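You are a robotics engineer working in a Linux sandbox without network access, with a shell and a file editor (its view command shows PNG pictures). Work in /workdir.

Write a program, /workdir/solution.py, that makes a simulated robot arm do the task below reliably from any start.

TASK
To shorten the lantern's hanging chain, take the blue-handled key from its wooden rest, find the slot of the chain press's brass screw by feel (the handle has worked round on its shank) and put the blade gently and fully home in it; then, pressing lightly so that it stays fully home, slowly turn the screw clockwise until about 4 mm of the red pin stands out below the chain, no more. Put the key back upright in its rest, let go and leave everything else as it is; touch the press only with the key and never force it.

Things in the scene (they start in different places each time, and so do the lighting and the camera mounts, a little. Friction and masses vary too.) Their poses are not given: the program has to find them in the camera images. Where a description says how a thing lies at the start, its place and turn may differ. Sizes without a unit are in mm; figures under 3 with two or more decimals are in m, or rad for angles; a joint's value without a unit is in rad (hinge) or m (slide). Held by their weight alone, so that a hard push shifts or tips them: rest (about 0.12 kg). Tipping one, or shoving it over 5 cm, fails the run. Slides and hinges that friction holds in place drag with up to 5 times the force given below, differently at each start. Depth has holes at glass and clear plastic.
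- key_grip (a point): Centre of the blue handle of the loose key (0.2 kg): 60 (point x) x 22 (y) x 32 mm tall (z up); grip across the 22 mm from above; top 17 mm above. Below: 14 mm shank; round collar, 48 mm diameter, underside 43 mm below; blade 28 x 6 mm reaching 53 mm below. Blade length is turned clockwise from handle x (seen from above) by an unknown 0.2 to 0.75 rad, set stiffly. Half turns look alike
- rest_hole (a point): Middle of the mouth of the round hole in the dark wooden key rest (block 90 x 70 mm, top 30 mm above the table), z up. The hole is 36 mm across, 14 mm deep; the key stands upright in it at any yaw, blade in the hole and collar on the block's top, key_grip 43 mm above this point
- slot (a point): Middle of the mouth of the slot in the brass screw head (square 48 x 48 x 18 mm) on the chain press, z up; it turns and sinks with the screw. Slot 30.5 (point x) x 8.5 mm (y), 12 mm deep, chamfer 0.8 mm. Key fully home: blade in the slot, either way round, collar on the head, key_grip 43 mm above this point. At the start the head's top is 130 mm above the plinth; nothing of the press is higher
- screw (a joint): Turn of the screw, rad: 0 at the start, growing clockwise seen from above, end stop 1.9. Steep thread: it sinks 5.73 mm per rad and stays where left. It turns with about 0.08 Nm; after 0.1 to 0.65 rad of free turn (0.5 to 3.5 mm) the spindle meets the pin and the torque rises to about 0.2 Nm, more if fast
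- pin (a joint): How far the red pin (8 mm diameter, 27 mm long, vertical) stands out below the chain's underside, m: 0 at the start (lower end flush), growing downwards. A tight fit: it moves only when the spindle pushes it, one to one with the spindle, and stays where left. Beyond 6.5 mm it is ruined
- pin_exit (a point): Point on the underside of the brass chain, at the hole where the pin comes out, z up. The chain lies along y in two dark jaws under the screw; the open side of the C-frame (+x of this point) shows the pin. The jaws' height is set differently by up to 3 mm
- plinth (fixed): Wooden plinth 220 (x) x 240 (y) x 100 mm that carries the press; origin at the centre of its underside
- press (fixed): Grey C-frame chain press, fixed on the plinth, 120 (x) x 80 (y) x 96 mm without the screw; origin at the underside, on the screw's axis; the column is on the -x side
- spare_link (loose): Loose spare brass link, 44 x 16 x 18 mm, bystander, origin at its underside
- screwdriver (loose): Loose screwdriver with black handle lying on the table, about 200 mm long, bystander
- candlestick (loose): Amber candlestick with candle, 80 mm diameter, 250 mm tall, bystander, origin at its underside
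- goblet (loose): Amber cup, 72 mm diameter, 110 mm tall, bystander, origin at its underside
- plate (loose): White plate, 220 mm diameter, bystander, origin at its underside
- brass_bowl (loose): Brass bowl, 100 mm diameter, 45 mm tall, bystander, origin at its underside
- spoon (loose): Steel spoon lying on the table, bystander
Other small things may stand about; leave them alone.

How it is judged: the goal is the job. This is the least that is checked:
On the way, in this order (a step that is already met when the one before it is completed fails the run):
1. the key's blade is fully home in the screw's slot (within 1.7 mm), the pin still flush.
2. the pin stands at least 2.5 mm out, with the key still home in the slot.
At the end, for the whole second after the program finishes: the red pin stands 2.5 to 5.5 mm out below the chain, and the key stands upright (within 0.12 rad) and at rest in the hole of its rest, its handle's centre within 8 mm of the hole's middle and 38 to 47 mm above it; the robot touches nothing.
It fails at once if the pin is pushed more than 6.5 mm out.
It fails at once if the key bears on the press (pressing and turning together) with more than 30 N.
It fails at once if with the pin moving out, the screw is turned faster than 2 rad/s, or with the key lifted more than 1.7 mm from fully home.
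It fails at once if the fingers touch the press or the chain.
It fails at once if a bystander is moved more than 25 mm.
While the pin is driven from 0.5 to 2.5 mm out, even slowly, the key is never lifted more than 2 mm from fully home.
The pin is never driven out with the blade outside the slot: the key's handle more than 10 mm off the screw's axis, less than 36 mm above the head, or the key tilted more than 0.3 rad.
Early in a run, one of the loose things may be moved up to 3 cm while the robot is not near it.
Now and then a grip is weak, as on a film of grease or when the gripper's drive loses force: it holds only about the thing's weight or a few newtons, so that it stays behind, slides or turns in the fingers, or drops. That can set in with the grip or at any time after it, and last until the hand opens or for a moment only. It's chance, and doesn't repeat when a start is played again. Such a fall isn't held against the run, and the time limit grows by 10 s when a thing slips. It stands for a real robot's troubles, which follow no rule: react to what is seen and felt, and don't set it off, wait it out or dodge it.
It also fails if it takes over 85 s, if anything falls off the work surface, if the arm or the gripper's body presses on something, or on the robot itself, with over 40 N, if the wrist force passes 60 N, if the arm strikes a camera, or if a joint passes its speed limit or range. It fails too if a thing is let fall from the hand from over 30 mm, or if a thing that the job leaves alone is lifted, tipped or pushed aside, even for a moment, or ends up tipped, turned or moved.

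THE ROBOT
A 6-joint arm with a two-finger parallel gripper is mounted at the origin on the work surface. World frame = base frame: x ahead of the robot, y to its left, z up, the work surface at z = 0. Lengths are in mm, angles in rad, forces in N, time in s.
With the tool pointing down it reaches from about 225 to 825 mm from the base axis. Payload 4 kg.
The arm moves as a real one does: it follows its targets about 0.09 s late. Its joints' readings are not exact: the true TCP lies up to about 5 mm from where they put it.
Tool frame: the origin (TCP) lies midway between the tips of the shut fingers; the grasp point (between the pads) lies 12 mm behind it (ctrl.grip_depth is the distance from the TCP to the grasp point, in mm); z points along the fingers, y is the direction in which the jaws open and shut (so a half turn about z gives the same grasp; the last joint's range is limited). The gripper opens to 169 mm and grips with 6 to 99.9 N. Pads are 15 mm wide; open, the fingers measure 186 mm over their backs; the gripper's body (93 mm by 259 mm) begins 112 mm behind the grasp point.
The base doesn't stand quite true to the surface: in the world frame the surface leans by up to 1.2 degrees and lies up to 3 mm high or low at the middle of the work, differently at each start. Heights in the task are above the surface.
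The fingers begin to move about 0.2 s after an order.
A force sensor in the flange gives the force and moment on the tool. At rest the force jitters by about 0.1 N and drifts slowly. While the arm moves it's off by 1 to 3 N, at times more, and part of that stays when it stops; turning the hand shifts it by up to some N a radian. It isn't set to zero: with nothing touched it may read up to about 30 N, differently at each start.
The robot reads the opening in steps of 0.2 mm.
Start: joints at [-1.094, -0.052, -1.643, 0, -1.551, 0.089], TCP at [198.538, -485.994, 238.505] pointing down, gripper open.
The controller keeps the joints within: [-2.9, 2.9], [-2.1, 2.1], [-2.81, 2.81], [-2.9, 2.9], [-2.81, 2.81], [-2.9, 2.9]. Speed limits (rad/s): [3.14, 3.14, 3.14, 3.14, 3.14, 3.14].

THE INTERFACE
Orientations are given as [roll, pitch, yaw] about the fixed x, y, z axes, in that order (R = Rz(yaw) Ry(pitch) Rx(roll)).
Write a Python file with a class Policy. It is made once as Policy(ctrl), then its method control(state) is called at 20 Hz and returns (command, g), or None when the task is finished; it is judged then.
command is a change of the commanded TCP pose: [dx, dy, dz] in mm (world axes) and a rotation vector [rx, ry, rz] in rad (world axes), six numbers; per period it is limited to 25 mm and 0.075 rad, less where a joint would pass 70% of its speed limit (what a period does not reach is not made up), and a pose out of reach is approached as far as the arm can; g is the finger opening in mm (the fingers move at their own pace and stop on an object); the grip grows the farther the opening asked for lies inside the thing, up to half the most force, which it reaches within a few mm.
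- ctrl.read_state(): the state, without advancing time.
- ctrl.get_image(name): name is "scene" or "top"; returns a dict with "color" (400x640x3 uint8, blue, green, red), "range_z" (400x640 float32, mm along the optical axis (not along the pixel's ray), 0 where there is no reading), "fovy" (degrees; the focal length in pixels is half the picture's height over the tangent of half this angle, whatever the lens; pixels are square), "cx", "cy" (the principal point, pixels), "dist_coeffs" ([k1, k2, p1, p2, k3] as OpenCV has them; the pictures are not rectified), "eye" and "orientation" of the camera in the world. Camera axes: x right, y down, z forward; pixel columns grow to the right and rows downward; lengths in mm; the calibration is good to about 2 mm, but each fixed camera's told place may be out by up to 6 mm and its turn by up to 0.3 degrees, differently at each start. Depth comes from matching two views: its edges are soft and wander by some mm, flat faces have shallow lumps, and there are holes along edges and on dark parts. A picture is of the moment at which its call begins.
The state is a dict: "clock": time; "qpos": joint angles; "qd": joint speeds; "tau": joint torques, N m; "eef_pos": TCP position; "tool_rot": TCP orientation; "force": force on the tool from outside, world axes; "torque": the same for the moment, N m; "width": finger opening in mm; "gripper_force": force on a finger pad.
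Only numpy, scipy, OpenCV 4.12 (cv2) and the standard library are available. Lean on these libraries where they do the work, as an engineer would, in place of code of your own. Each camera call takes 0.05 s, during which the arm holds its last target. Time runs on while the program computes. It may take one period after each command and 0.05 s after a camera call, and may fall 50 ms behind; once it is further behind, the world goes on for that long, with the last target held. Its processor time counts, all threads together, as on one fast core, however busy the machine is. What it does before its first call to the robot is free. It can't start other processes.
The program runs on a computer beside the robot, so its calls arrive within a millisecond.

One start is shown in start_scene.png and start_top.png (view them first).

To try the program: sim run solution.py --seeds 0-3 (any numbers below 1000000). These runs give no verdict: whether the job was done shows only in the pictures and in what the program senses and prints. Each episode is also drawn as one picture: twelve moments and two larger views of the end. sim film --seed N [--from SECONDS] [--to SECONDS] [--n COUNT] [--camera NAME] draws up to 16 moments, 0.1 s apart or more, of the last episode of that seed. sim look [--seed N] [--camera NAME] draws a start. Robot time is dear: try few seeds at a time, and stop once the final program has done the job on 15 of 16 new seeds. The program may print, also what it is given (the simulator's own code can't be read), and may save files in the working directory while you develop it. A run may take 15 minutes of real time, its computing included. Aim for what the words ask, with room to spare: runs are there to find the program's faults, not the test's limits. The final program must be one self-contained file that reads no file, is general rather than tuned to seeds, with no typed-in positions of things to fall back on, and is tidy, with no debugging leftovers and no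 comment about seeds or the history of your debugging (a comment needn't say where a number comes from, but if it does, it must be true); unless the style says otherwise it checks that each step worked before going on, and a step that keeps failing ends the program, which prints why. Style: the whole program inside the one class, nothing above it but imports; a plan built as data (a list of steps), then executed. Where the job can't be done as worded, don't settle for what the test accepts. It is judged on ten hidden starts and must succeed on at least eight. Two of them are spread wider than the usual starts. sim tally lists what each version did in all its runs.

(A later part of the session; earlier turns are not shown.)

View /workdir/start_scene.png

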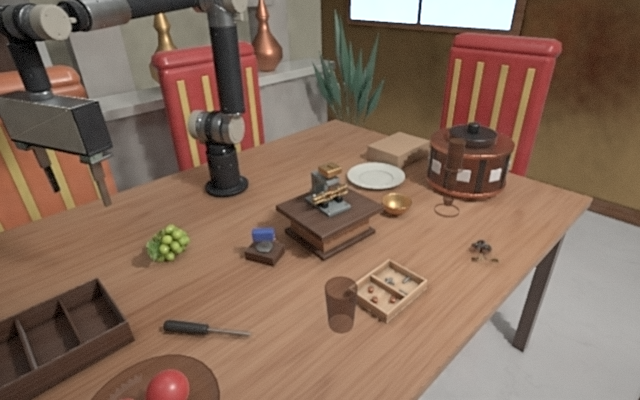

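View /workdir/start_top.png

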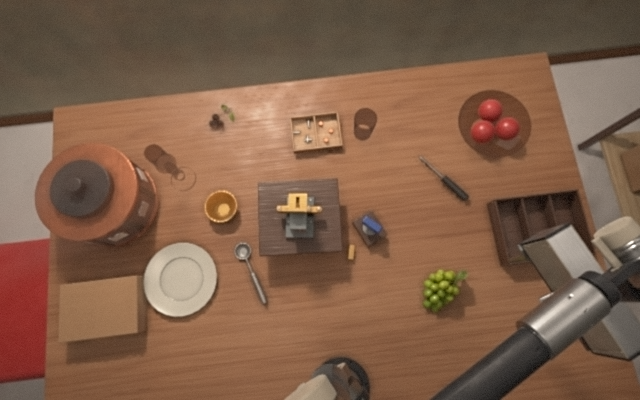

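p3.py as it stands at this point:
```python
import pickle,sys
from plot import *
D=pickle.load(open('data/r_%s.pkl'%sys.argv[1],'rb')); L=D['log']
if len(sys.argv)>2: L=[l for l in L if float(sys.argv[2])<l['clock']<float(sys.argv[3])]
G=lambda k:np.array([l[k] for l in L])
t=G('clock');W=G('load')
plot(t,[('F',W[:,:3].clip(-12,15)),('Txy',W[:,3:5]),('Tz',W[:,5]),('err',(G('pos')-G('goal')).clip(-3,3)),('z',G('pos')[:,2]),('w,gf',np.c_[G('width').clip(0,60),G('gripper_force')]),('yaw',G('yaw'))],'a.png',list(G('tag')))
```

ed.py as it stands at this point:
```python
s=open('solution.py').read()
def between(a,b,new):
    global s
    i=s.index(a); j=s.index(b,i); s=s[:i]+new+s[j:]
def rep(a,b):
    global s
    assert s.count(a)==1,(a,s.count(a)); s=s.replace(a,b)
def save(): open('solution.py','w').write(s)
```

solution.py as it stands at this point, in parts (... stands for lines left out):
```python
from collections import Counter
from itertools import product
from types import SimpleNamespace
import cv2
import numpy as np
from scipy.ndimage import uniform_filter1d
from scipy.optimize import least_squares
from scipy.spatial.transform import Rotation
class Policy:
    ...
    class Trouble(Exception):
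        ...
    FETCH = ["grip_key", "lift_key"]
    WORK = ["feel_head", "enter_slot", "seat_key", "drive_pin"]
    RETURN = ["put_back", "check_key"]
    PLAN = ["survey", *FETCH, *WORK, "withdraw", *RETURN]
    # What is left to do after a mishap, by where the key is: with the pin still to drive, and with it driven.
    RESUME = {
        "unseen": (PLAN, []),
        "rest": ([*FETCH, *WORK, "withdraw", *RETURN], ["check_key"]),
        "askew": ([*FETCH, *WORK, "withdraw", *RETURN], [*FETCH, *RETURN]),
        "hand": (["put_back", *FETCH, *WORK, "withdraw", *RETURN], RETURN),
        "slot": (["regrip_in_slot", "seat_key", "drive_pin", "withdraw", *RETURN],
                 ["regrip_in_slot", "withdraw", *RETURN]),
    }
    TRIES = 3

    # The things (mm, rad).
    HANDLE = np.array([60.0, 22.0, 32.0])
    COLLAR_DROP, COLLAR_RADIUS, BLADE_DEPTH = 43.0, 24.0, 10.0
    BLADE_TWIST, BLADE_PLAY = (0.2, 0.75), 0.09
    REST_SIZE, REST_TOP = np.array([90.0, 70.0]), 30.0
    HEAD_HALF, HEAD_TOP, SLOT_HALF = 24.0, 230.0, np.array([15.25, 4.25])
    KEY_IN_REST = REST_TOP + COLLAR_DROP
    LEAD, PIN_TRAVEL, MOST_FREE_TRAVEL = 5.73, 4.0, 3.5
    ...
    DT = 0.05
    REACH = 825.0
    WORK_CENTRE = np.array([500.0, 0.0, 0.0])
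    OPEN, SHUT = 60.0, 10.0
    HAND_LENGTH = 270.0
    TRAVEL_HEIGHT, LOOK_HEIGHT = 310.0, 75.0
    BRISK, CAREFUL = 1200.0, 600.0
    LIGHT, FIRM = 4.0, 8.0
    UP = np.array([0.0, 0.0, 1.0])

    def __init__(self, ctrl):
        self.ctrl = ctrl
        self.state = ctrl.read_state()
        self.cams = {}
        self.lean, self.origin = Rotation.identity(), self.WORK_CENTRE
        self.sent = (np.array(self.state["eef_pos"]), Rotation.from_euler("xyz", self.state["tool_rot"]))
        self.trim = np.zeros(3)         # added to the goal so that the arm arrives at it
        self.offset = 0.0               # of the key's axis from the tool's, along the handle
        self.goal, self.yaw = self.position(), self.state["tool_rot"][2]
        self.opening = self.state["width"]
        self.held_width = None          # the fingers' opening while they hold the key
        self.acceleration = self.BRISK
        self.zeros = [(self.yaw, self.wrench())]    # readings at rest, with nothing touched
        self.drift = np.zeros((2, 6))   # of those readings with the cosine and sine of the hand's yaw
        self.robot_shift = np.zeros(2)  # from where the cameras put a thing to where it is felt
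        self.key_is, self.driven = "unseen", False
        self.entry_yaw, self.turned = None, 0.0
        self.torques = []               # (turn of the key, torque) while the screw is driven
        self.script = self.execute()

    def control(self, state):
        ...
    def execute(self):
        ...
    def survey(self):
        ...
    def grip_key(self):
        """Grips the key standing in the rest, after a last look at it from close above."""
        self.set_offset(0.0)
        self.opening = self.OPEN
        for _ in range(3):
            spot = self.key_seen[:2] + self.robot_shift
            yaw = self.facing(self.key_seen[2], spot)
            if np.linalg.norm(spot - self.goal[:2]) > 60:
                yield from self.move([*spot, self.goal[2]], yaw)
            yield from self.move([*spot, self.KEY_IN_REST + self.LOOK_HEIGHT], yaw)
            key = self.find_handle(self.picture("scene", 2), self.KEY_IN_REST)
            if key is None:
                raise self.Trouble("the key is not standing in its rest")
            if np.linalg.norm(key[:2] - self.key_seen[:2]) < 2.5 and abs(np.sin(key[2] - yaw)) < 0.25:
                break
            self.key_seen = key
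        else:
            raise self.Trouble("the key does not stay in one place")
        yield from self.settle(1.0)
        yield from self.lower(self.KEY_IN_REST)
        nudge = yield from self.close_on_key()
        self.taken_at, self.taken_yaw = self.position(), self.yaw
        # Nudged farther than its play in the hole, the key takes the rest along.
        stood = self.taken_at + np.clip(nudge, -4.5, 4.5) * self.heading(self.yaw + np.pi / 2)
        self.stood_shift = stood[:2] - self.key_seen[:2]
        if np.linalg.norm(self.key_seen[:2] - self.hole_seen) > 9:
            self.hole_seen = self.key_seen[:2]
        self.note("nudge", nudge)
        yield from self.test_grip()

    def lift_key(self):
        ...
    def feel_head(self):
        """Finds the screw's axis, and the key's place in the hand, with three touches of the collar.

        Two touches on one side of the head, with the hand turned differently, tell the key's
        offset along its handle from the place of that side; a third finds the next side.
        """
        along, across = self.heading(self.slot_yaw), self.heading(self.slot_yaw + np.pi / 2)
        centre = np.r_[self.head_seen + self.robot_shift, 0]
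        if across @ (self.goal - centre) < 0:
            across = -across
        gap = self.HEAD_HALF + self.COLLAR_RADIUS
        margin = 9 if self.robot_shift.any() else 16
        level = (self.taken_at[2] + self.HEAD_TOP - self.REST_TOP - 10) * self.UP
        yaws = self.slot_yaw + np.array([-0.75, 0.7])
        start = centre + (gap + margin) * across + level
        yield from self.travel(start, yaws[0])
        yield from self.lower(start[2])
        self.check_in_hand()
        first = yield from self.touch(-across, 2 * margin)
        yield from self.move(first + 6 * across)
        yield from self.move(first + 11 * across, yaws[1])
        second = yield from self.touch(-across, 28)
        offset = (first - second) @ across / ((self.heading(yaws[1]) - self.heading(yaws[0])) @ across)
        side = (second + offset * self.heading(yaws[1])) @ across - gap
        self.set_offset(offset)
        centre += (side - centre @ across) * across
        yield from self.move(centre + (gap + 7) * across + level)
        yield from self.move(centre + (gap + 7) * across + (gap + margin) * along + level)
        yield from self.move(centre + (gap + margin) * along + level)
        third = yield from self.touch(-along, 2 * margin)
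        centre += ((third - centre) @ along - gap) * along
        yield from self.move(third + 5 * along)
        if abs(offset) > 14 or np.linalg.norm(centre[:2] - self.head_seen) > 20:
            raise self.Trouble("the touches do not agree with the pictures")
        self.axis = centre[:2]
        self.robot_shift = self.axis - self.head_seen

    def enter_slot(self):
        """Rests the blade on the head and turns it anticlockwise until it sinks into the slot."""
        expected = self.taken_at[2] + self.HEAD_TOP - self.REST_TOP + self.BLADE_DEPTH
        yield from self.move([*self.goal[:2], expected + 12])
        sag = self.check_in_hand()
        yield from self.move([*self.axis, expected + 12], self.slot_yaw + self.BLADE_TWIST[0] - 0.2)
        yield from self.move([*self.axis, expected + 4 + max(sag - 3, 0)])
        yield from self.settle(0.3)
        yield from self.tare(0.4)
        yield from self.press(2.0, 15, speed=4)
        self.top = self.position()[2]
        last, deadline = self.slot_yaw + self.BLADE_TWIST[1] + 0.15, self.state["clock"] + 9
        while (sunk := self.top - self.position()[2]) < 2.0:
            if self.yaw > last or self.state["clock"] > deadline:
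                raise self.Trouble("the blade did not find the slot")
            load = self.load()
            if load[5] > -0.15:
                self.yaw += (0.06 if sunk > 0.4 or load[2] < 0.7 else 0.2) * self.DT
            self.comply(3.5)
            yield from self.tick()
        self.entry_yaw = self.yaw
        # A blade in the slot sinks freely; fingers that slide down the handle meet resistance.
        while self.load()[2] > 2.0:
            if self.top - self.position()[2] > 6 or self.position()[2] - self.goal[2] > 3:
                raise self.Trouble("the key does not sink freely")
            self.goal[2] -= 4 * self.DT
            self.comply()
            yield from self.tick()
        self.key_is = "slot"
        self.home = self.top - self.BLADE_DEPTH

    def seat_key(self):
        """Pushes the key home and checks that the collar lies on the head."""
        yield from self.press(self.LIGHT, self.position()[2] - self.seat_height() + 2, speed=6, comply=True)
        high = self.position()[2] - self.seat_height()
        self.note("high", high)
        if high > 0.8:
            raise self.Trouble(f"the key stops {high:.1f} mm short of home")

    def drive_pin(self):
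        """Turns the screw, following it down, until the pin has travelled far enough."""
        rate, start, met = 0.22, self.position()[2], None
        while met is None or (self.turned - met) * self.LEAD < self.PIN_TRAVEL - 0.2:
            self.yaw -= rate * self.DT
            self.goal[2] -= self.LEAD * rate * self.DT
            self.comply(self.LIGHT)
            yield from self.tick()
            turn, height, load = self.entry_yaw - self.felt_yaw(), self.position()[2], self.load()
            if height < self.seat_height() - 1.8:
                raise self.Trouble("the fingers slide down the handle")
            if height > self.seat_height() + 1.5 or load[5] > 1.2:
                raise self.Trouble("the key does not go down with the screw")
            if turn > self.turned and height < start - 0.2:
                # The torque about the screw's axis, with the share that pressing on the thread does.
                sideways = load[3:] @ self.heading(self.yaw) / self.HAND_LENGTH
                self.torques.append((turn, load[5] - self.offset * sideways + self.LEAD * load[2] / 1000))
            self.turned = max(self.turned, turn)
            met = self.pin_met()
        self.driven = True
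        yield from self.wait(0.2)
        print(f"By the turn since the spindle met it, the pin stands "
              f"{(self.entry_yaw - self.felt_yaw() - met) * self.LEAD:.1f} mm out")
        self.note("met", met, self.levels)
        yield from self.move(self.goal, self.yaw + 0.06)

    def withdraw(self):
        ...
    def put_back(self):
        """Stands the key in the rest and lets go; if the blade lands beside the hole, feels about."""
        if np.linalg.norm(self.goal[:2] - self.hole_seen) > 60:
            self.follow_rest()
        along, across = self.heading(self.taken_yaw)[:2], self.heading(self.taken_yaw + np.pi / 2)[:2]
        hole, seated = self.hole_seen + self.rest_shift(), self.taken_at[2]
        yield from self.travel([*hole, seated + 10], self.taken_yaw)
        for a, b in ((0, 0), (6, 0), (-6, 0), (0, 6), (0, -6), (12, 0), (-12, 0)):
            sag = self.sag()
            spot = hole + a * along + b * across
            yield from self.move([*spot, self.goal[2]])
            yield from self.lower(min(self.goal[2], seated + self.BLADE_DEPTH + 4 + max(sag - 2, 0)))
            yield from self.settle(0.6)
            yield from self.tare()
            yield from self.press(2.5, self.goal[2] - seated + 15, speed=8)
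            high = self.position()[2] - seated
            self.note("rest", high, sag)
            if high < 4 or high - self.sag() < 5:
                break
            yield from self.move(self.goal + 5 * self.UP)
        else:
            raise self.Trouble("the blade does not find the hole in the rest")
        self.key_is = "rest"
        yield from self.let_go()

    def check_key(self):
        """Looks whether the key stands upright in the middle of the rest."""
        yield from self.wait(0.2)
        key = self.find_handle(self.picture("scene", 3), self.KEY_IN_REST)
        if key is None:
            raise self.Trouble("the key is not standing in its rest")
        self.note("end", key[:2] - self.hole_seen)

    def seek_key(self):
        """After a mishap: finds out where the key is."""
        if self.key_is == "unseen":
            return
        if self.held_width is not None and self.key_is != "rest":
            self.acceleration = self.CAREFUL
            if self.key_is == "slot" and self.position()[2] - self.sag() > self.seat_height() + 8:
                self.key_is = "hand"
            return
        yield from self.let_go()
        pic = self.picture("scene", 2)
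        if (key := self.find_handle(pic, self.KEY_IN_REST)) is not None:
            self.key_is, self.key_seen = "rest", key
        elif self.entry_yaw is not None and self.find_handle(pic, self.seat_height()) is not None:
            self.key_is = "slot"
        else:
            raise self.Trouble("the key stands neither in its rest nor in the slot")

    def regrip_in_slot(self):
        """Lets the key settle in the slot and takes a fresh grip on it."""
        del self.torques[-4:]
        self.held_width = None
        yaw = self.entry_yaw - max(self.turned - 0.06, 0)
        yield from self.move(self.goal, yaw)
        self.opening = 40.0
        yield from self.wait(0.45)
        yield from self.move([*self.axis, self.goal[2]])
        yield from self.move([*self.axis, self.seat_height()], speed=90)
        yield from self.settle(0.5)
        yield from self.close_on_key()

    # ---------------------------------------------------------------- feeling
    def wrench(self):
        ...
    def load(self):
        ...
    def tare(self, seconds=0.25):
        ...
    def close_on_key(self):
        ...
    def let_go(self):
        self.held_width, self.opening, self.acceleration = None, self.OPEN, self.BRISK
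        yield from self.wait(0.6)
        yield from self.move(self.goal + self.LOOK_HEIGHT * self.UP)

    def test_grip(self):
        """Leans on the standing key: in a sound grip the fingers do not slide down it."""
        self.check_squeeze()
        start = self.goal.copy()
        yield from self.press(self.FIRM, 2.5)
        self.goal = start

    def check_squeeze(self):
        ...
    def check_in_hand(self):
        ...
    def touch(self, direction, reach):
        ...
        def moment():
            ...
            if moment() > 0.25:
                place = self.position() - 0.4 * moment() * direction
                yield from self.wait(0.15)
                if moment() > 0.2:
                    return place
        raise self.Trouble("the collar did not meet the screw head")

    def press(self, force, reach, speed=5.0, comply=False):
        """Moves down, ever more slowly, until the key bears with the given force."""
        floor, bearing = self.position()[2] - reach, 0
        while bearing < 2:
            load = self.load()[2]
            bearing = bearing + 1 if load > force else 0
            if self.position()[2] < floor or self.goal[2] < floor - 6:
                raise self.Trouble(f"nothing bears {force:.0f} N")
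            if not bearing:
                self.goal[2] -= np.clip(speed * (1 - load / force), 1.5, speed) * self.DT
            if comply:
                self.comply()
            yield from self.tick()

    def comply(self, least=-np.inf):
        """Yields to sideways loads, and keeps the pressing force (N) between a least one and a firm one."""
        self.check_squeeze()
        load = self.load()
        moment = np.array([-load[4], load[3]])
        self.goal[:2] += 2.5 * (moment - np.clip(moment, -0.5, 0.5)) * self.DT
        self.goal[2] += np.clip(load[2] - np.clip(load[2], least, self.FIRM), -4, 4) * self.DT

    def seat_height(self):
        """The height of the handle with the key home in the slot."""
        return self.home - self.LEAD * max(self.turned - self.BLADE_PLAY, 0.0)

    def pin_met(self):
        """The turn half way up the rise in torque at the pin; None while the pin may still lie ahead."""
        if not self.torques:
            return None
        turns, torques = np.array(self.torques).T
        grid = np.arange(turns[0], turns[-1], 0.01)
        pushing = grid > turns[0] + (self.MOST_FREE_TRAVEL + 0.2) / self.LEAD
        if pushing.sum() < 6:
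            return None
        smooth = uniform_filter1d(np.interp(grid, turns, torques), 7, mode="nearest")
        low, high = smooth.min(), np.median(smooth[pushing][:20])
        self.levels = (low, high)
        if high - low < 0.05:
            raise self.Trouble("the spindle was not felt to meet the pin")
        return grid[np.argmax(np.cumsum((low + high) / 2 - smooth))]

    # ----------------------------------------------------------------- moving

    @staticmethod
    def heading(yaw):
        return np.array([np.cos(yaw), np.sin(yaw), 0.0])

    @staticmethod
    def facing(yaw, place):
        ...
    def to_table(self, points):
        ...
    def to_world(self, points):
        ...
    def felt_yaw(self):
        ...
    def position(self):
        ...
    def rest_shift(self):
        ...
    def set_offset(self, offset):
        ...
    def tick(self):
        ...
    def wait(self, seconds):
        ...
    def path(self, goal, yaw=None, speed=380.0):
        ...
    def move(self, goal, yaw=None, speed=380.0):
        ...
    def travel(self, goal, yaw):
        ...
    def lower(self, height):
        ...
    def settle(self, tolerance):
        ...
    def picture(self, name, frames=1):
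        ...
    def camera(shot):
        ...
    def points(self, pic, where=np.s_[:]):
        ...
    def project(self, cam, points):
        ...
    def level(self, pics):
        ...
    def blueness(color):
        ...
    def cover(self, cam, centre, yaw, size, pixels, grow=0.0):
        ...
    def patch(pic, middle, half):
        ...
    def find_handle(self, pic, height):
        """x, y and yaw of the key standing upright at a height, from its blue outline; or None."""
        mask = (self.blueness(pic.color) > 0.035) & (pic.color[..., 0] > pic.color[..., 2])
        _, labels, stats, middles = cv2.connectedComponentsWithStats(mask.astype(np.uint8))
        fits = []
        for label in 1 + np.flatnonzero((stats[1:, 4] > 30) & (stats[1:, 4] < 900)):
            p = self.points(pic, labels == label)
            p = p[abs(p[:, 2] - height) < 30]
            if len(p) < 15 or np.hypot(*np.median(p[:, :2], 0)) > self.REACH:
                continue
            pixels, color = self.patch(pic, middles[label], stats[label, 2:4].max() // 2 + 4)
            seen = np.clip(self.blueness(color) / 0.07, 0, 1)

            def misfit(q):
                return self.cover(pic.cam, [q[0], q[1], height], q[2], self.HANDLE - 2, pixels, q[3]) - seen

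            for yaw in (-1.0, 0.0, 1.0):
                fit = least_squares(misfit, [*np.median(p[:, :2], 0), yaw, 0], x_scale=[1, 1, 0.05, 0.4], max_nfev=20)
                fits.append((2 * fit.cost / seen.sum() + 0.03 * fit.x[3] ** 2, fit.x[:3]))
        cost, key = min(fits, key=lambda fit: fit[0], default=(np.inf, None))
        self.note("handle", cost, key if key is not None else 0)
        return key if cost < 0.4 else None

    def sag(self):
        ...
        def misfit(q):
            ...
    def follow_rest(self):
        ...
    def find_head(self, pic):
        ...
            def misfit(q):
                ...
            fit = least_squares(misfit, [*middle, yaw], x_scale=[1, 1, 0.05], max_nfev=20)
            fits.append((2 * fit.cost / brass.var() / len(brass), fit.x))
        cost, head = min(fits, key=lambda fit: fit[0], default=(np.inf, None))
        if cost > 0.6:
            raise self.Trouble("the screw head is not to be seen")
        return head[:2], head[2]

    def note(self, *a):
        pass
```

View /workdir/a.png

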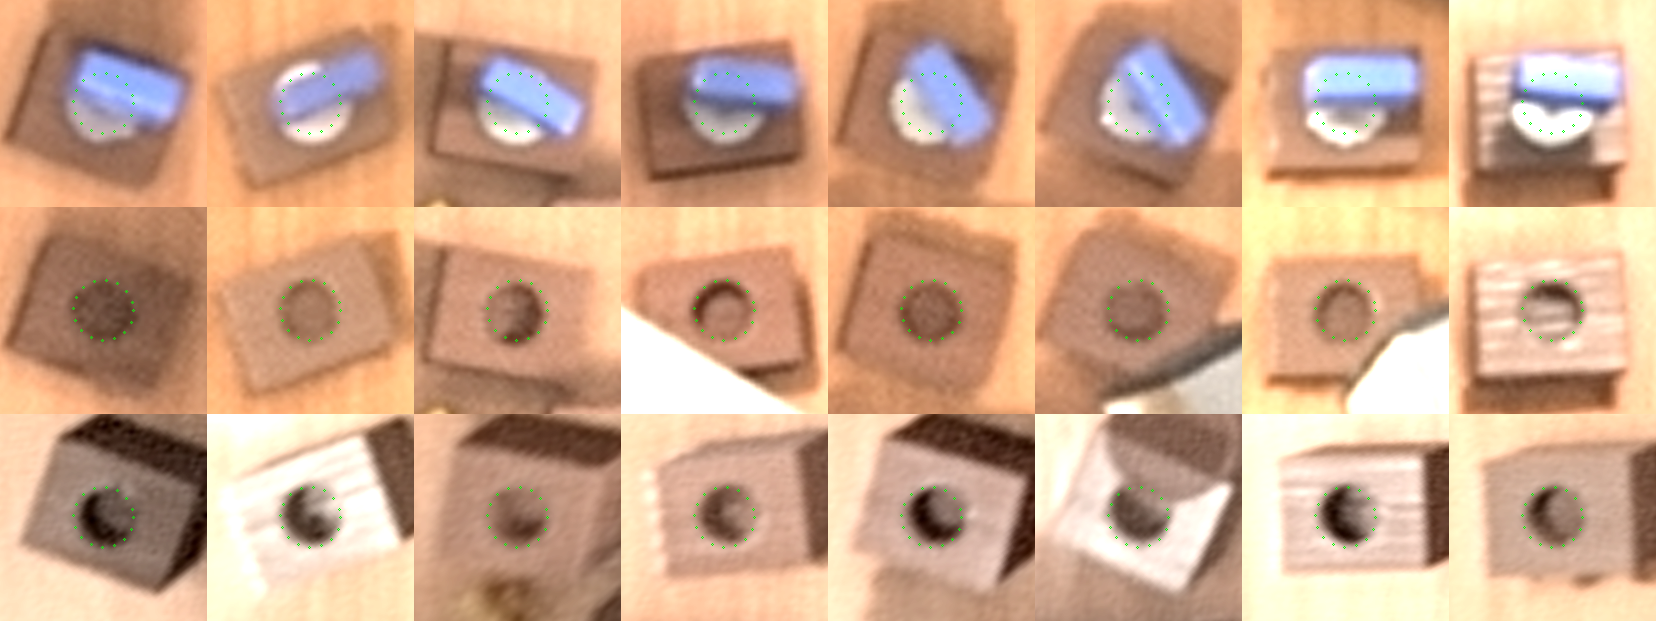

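```bash
cd /workdir; python3 p3.py 22537 40 51; python3 - <<'E'
import pickle,numpy as np
np.set_printoptions(precision=2,suppress=True,linewidth=200)
D=pickle.load(open('/workdir/data/r_22537.pkl','rb')); print({k:D['attrs'][k] for k in('taken_at','stood_shift','hole_seen','key_seen','offset','taken_yaw')})
for l in D['log']:
    if 42.6<l['clock']<43.4: print(l['pos'],l['goal'],l['load'])
E
```

View /workdir/a.png

```text
{'taken_at': array([ 424.82, -119.93,   73.02]), 'stood_shift': array([ 2.17, -3.95]), 'hole_seen': array([ 424.66, -119.62]), 'key_seen': array([ 424.66, -119.62,    0.5 ]), 'offset': np.float64(-1.348456100362682), 'taken_yaw': np.float64(0.504296486332422)}
[ 425.87 -124.18   86.07] [ 425.64 -124.22   85.11] [0.08 0.37 0.09 0.02 0.   0.  ]
[ 425.92 -124.2    85.84] [ 425.64 -124.22   84.75] [ 0.13  0.12  0.24 -0.   -0.    0.01]
[ 425.96 -124.2    85.59] [ 425.64 -124.22   84.35] [ 0.2   0.12  0.02 -0.01  0.01 -0.02]
[ 426.02 -124.23   85.37] [ 425.64 -124.22   83.96] [-0.06  0.12  0.04 -0.   -0.02 -0.  ]
[ 426.07 -124.24   85.13] [ 425.64 -124.22   83.6 ] [ 0.07 -0.24  0.27  0.   -0.   -0.01]
[ 426.12 -124.25   84.9 ] [ 425.64 -124.22   83.24] [-0.19 -0.6   0.26 -0.02  0.01 -0.  ]
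[ 426.15 -124.27   84.56] [ 425.64 -124.22   82.84] [-0.16 -0.2  -0.15 -0.    0.01  0.  ]
[ 426.11 -124.28   84.15] [ 425.64 -124.22   82.44] [-0.08 -0.08 -0.04  0.    0.02  0.01]
[ 426.1  -124.27   83.7 ] [ 425.64 -124.22   82.1 ] [-0.49  0.14  0.34 -0.    0.02  0.  ]
[ 426.06 -124.28   83.21] [ 425.64 -124.22   81.8 ] [ 0.22  0.18  0.64  0.    0.   -0.  ]
[ 426.04 -124.29   82.78] [ 425.64 -124.22   81.6 ] [-0.08  0.32  1.28  0.01  0.01  0.01]
[ 426.08 -124.31   82.52] [ 425.64 -124.22   81.6 ] [-0.16  0.47  2.51  0.03  0.06  0.01]
[ 426.12 -124.32   82.37] [ 425.64 -124.22   81.6 ] [-0.62  0.97  2.94  0.06  0.1   0.01]
[ 426.15 -124.32   82.29] [ 425.64 -124.22   82.85] [-0.46  0.54  3.51  0.06  0.11  0.  ]
[ 426.17 -124.33   82.23] [ 425.64 -124.22   85.35] [-0.81  0.68  3.44  0.06  0.1   0.  ]
```

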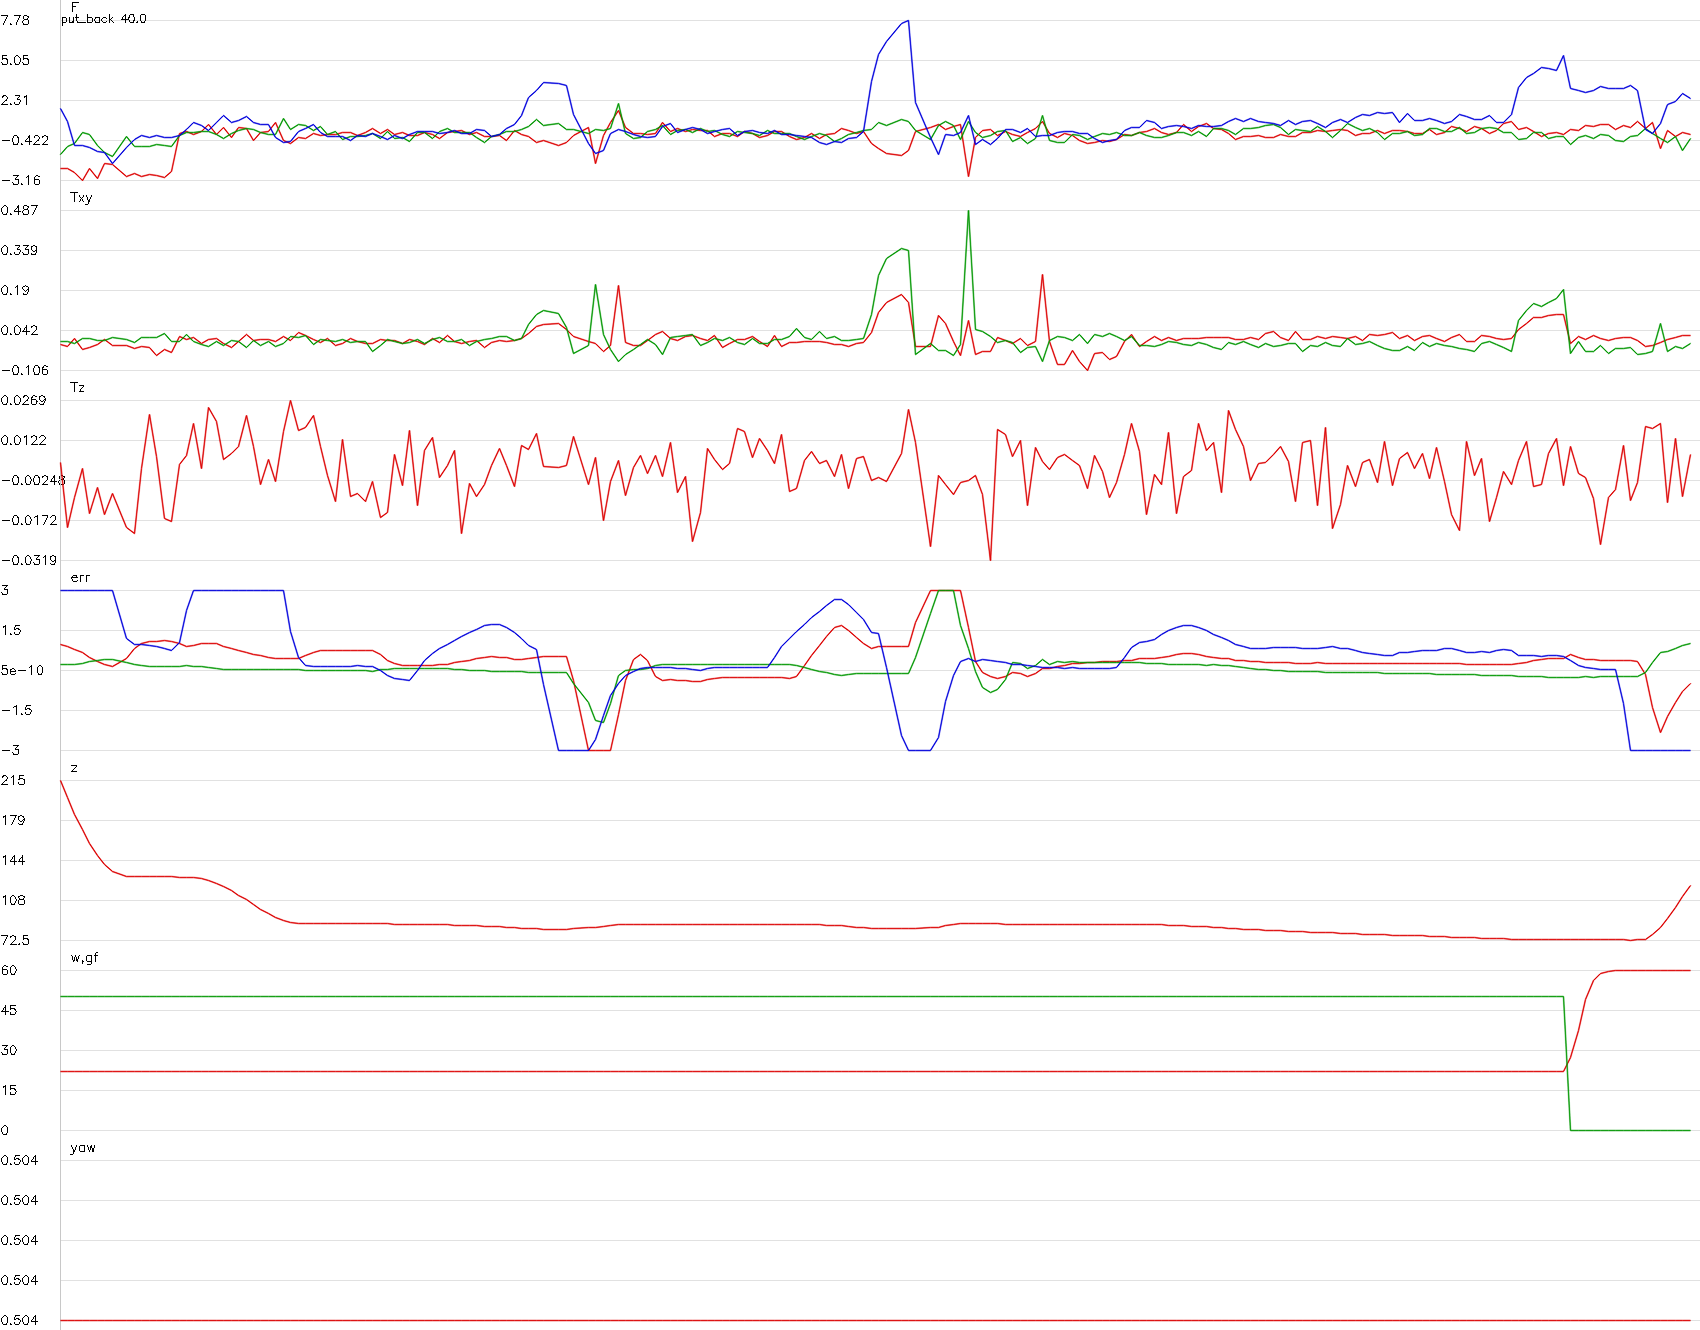

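```bash
cd /workdir; cat > edit3.py <<'E'
from ed import *
import ed,re
ed.s=re.sub(r'\n *self\.note\(.*\)(?=\n)','',ed.s)
rep('''
    def note(self, *a):
        pass
''','')
rep("        self.levels = (low, high)\n","")
between("    def pin_met","    # ----------------------------------------------------------------- moving",'''    def pin_met(self):
        """The turn at which the torque rose to that of the moving pin; None while that may lie ahead."""
        if not self.torques:
            return None
        turns, torques = np.array(self.torques).T
        grid = np.arange(turns[0], turns[-1], 0.01)
        pushing = grid > turns[0] + (self.MOST_FREE_TRAVEL + 0.9) / self.LEAD
        if pushing.sum() < 6:
            return None
        smooth = uniform_filter1d(np.interp(grid, turns, torques), 7, mode="nearest")
        low, high = smooth.min(), np.median(smooth[pushing])
        if high - low > 0.06:
            return grid[np.argmax(np.cumsum(low + 2 / 3 * (high - low) - smooth))]
        if pushing.sum() > 30:
            raise self.Trouble("the spindle was not felt to meet the pin")
        return None

''')
between("    def press(self","    def seat_height",'''    def press(self, force, reach, speed=5.0, comply=False):
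        """Moves down, ever more slowly, until the key bears with the force; False if it never does."""
        floor, bearing = self.position()[2] - reach, 0
        while bearing < 2:
            if self.position()[2] < floor or self.goal[2] < floor - 6:
                return False
            load = self.load()[2]
            bearing = bearing + 1 if load > force else 0
            if not bearing:
                self.goal[2] -= np.clip(speed * (1 - load / force), 1.5, speed) * self.DT
            if comply:
                self.comply()
            yield from self.tick()
        return True

    def comply(self, least=-np.inf):
        """Yields to sideways loads, and keeps the pressing force between `least` and the most allowed."""
        self.check_squeeze()
        load = self.load()
        moment = np.array([-load[4], load[3]])
        self.goal[:2] += 2.5 * (moment - np.clip(moment, -0.5, 0.5)) * self.DT
        self.goal[2] += np.clip(0.8 * (load[2] - np.clip(load[2], least, self.PRESS_MOST)), -4, 4) * self.DT

''')
rep("    LIGHT, FIRM = 4.0, 8.0","    PRESS_LEAST, PRESS_MOST, PRESS_TEST = 3.5, 6.5, 8.0")
rep("        yield from self.press(self.FIRM, 2.5)\n        self.goal = start","        if not (yield from self.press(self.PRESS_TEST, 2.5)):\n            raise self.Trouble(\"the fingers slide down the handle\")\n        self.goal = start")
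rep("        yield from self.press(2.0, 15, speed=4)\n        self.top = self.position()[2]\n",'''        if not (yield from self.press(2.0, self.goal[2] - expected + 4, speed=4)):
            raise self.Trouble("the blade did not come to rest on the head")
        top = self.position()[2]
        self.home, self.entry_yaw = top - self.BLADE_DEPTH, self.yaw
''')
rep('''            self.comply(3.5)
            yield from self.tick()
        self.entry_yaw = self.yaw
''','''            self.entry_yaw = self.yaw
            self.comply(self.PRESS_LEAST)
            yield from self.tick()
''')
rep("        self.home = self.top - self.BLADE_DEPTH\n","")
ed.s=ed.s.replace("self.top -","top -")
between("        yield from self.press(self.LIGHT, self.pos","    def drive_pin",'''        yield from self.press(4.0, self.position()[2] - self.seat_height() + 2, speed=6, comply=True)
        if abs(error := self.position()[2] - self.seat_height()) > 0.4:
            raise self.Trouble(f"the hand stops {error:+.1f} mm from where the key is home")

''')
rep("self.comply(self.LIGHT)","self.comply(self.PRESS_LEAST)")
rep("first + 11 * across","first + 15 * across")
rep("self.touch(-across, 28)","self.touch(-across, 34)")
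rep('''        # Nudged farther than its play in the hole, the key takes the rest along.
        stood = self.taken_at + np.clip(nudge, -4.5, 4.5) *''','''        # Nudged against the wall of the hole, the key takes the rest some way along.
        stood = self.taken_at + np.clip(0.75 * nudge, -3.5, 3.5) *''')
rep("((0, 0), (6, 0), (-6, 0), (0, 6), (0, -6), (12, 0), (-12, 0))","((0, 0), (5, 0), (-5, 0), (10, 0), (-10, 0), (0, 7), (0, -7))")
between("    def check_key","    def regrip_in_slot",'''    def check_key(self):
        """Looks whether the key stands upright in the middle of the rest."""
        yield from self.wait(0.2)
        key = self.find_handle(self.picture("scene", 3), self.KEY_IN_REST)
        if key is None or np.linalg.norm(key[:2] - self.hole_seen) > 7:
            raise self.Trouble("the key is not standing in the middle of its rest")

    def seek_key(self):
        """After a mishap: finds out where the key is."""
        if self.key_is == "unseen":
            return
        if self.held_width is not None and self.key_is != "rest":
            self.acceleration = self.CAREFUL
            if self.key_is == "slot":
                raised = self.position()[2] - self.seat_height()
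                if raised > self.BLADE_DEPTH and raised - self.sag() > self.BLADE_DEPTH:
                    self.key_is = "hand"
            return
        yield from self.let_go()
        pic = self.picture("scene", 2)
        key = self.find_handle(pic, self.KEY_IN_REST)
        if key is not None and np.linalg.norm(key[:2] - self.hole_seen) < 45:
            self.key_is, self.key_seen = "rest", key
            return
        key = None if self.entry_yaw is None else self.find_handle(pic, self.seat_height())
        if key is None or np.linalg.norm(key[:2] - self.head_seen) > 15:
            raise self.Trouble("the key has fallen: it stands neither in its rest nor in the slot")
        self.key_is = "slot"

''')
rep('''        "rest": ([*FETCH, *WORK, "withdraw", *RETURN], ["check_key"]),
        "askew": ([*FETCH, *WORK, "withdraw", *RETURN], [*FETCH, *RETURN]),
''','''        "rest": ([*FETCH, *WORK, "withdraw", *RETURN], [*FETCH, *RETURN]),
''')
rep('''        if np.linalg.norm(self.key_seen[:2] - self.hole_seen) > 9:
            self.hole_seen''','''        if np.linalg.norm(self.key_seen[:2] - self.hole_seen) > 9:  # the rest itself has moved
            self.hole_seen''')
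rep('''        yield from self.settle(0.5)
        yield from self.close_on_key()
''','''        yield from self.settle(0.5)
        yield from self.close_on_key()
        self.home += self.position()[2] - self.seat_height()
''')
rep("return key if cost < 0.4 else None","return key if cost < 0.3 else None")
rep('''        self.held_width, self.opening, self.acceleration = None, self.OPEN, self.BRISK
        yield from self.wait(0.6)
        yield from self.move(self.goal + self.LOOK_HEIGHT * self.UP)''','''        """Opens the hand and, if it was shut, raises it clear of the key."""
        was_shut = self.opening < self.OPEN
        self.held_width, self.opening, self.acceleration = None, self.OPEN, self.BRISK
        yield from self.wait(0.55)
        if was_shut:
            yield from self.move(self.goal + self.LOOK_HEIGHT * self.UP)''')
save()
E
python3 edit3.py
cat > devtail.txt <<'E'


import pickle
_P = Policy
class Policy(_P):
    def __init__(s, ctrl):
        s.log=[]; s.pics=[]; s.step=''; s.notes=[]; s.t_step={}
        np.set_printoptions(precision=2,suppress=True,linewidth=200)
        super().__init__(ctrl)
    def note(s,*a): s.notes.append('%.1f '%s.state['clock']+' '.join(str(np.round(x,2)) if not isinstance(x,str) else x for x in a))
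    def picture(s,name,frames=1):
        p=super().picture(name,frames); s.pics.append((s.step,name,dict(s.state),p.color.astype(np.uint8),p.depth)); return p
    def sag(s):
        r=super().sag(); s.note('sag',r); return r
    def find_handle(s,p,h):
        r=super().find_handle(p,h); s.note('key','None' if r is None else r-np.r_[getattr(s,'hole_seen',[0,0]),0]); return r
    def close_on_key(s):
        r=yield from super().close_on_key(); s.note('nudge',r); return r
    def seat_key(s):
        yield from super().seat_key(); s.note('high',s.position()[2]-s.seat_height())
    def drive_pin(s):
        yield from super().drive_pin(); T=np.array(s.torques); s.note('met',s.pin_met(),'T',T[:8,1].mean(),T[-20:,1].mean(),'sunk',s.home-s.position()[2])
    def let_go(s):
        if hasattr(s,'taken_at'): s.note('release',s.position()[2]-s.taken_at[2])
        yield from super().let_go()
    def inject(s,st): return st
    def meddle(s,r): return r
    def control(s,st):
        s.t_step.setdefault(s.step,st['clock'])
        r=super().control(s.inject(st))
        if r is not None: r=s.meddle(r)
        s.log.append(dict(st,goal=s.goal.copy(),pos=s.position(),yaw=s.yaw,load=s.load(),tag=s.step,trim=s.trim.copy()))
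        if r is None or (st['clock']>83 and len(s.log)%20==0):
            g=lambda k:np.round(getattr(s,k,np.nan) if getattr(s,k,0) is not None else np.nan,2)
            key='%d'%round(s.ctrl_id)
            pickle.dump(dict(log=s.log,pics=s.pics,torques=s.torques,cams=s.cams,lean=s.lean,origin=s.origin,
               attrs={k:v for k,v in s.__dict__.items() if isinstance(v,(float,np.ndarray))}),open('/workdir/data/r_%s.pkl'%key,'wb'))
            if r is None:
                print('id',key,'shift',g('robot_shift'),'off',g('offset'),'twist',np.round(g('entry_yaw')-g('slot_yaw'),2))
                print(' | '.join(s.notes))
        return r
    def camera(s,shot):
        if not hasattr(s,'ctrl_id'): s.ctrl_id=shot['eye'][0]*100
        return _P.camera(shot)
E
cat solution.py - > look.py <<'E'

_P=Policy
class Policy(_P):
    PLAN=['survey']
    def survey(s):
        yield from super().survey()
        top,sc=s.picture('top'),s.picture('scene')
        p=s.points(top).reshape(-1,3); k=s.key_seen
        p=p[(p[:,2]>175)&(np.linalg.norm(p[:,:2]-s.head_seen,axis=1)<110)]
        l=abs((p[:,:2]-k[:2])@Rotation.from_euler('z',k[2]).as_matrix()[:2,:2])-[46.5,129.5]
        print('R key',k.round(2),'head',s.head_seen.round(0),round(s.slot_yaw,2),'clear',np.linalg.norm(l.clip(0),axis=1).min().round(0),'scene yaw',np.sin(s.find_handle(sc,73)[2]-k[2]).round(2))
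E
sim run look.py --seeds 100-139 | grep -E "R key|fail|Stop|rror|stopped"
```

```text
    R key [ 4.2056e+02 -3.1254e+02  3.5000e-01] head [517. -46.] 0.15 clear 108.0 scene yaw -0.12
    R key [ 6.1623e+02 -2.9608e+02 -2.0000e-02] head [473.  81.] -0.07 clear 239.0 scene yaw -0.08
    R key [ 560.   -197.      0.76] head [572.  66.] -0.01 clear 118.0 scene yaw 0.02
    R key [ 4.6896e+02 -1.8487e+02 -2.1000e-01] head [569. 123.] 0.22 clear 155.0 scene yaw 0.0
    R key [ 5.9407e+02 -9.7980e+01  2.6000e-01] head [536. 170.] -0.18 clear 121.0 scene yaw -0.16
    R key [ 552.87 -376.63    0.64] head [570.  76.] 0.01 clear 296.0 scene yaw -0.02
    R key [ 4.4784e+02 -1.3710e+02  8.0000e-02] head [560.  91.] 0.34 clear 63.0 scene yaw -0.14
    R key [ 399.82 -189.01   -2.14] head [503.  -1.] 0.42 clear 110.0 scene yaw -0.07
    R key [ 4.0116e+02 -2.0175e+02  1.8000e-01] head [525. -55.] 0.24 clear 37.0 scene yaw -0.1
    R key [ 5.7459e+02 -3.4121e+02  5.4000e-01] head [562. 111.] -0.05 clear 289.0 scene yaw -0.01
    R key [ 575.31 -197.49    0.61] head [510.  58.] 0.42 clear 102.0 scene yaw -0.03
    R key [ 5.418e+02 -2.694e+02  9.000e-02] head [489.  37.] 0.38 clear 146.0 scene yaw -0.11
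    R key [ 533.9  -240.4     0.61] head [484.  85.] -0.32 clear 172.0 scene yaw -0.03
    R key [ 5.4051e+02 -3.4927e+02 -9.0000e-02] head [591.  20.] -0.23 clear 218.0 scene yaw -0.01
    R key [ 507.71 -181.87   -2.25] head [451. 144.] 0.33 clear 173.0 scene yaw 0.01
    R key [ 589.85 -166.95    0.63] head [464.  23.] 0.03 clear 63.0 scene yaw -0.15
    R key [ 489.08 -316.79   -0.61] head [564.  32.] 0.17 clear 190.0 scene yaw 0.02
    R key [ 5.6805e+02 -3.1953e+02  3.7000e-01] head [506.  53.] -0.12 clear 215.0 scene yaw 0.02
    R key [ 4.7321e+02 -1.4287e+02 -9.0000e-02] head [460. 129.] -0.32 clear 114.0 scene yaw -0.07
    R key [ 5.6775e+02 -3.2730e+02  4.6000e-01] head [568. 157.] -0.46 clear 323.0 scene yaw -0.06
    R key [ 6.1165e+02 -2.4737e+02  5.8000e-01] head [560. -41.] -0.04 clear 49.0 scene yaw -0.02
    R key [ 5.0815e+02 -1.8864e+02  4.0000e-02] head [564.  91.] -0.06 clear 126.0 scene yaw -0.1
    R key [ 4.4341e+02 -2.5416e+02 -1.3000e-01] head [597.  40.] -0.4 clear 173.0 scene yaw -0.1
    R key [ 5.1471e+02 -2.4744e+02  2.3000e-01] head [451.   8.] -0.26 clear 106.0 scene yaw -0.13
    R key [ 6.2751e+02 -1.7421e+02 -8.0000e-02] head [535.  21.] 0.14 clear 55.0 scene yaw -0.12
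    R key [ 5.6221e+02 -3.2364e+02  9.0000e-02] head [525.  34.] -0.18 clear 202.0 scene yaw -0.06
    R key [ 5.5146e+02 -1.8266e+02  1.1000e-01] head [521. -14.] -0.2 clear 16.0 scene yaw -0.1
    R key [ 4.3022e+02 -2.5527e+02  1.4000e-01] head [443.  67.] -0.07 clear 160.0 scene yaw -0.09
    R key [ 4.9108e+02 -1.7514e+02 -3.2000e-01] head [563.  81.] 0.22 clear 95.0 scene yaw -0.05
    R key [ 4.8412e+02 -3.1067e+02 -1.4000e-01] head [513. -43.] 0.37 clear 98.0 scene yaw -0.06
    R key [ 455.39 -370.14    0.64] head [585. -89.] -0.0 clear 173.0 scene yaw -0.04
    R key [ 5.1732e+02 -2.5657e+02 -4.4000e-01] head [553.  29.] -0.06 clear 125.0 scene yaw 0.01
    R key [ 3.7845e+02 -2.8059e+02 -3.4000e-01] head [491.  85.] 0.42 clear 194.0 scene yaw -0.0
    R key [ 5.6043e+02 -1.4084e+02  3.3000e-01] head [559.  80.] 0.27 clear 57.0 scene yaw -0.1
    R key [ 521.37 -346.98    0.81] head [558.  47.] 0.25 clear 247.0 scene yaw -0.05
    R key [ 5.5315e+02 -8.8140e+01  3.0000e-02] head [493.  76.] 0.14 clear 19.0 scene yaw -0.03
    R key [ 5.5637e+02 -3.8711e+02  2.2000e-01] head [577.  17.] 0.15 clear 240.0 scene yaw -0.05
    R key [ 5.5445e+02 -2.3857e+02  2.5000e-01] head [563. -64.] -0.07 clear 14.0 scene yaw -0.04
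    R key [ 439.22 -251.81    0.91] head [527.  93.] -0.12 clear 238.0 scene yaw 0.07
    R key [ 5.6305e+02 -3.0735e+02  6.0000e-02] head [484.  17.] -0.32 clear 171.0 scene yaw -0.09
```

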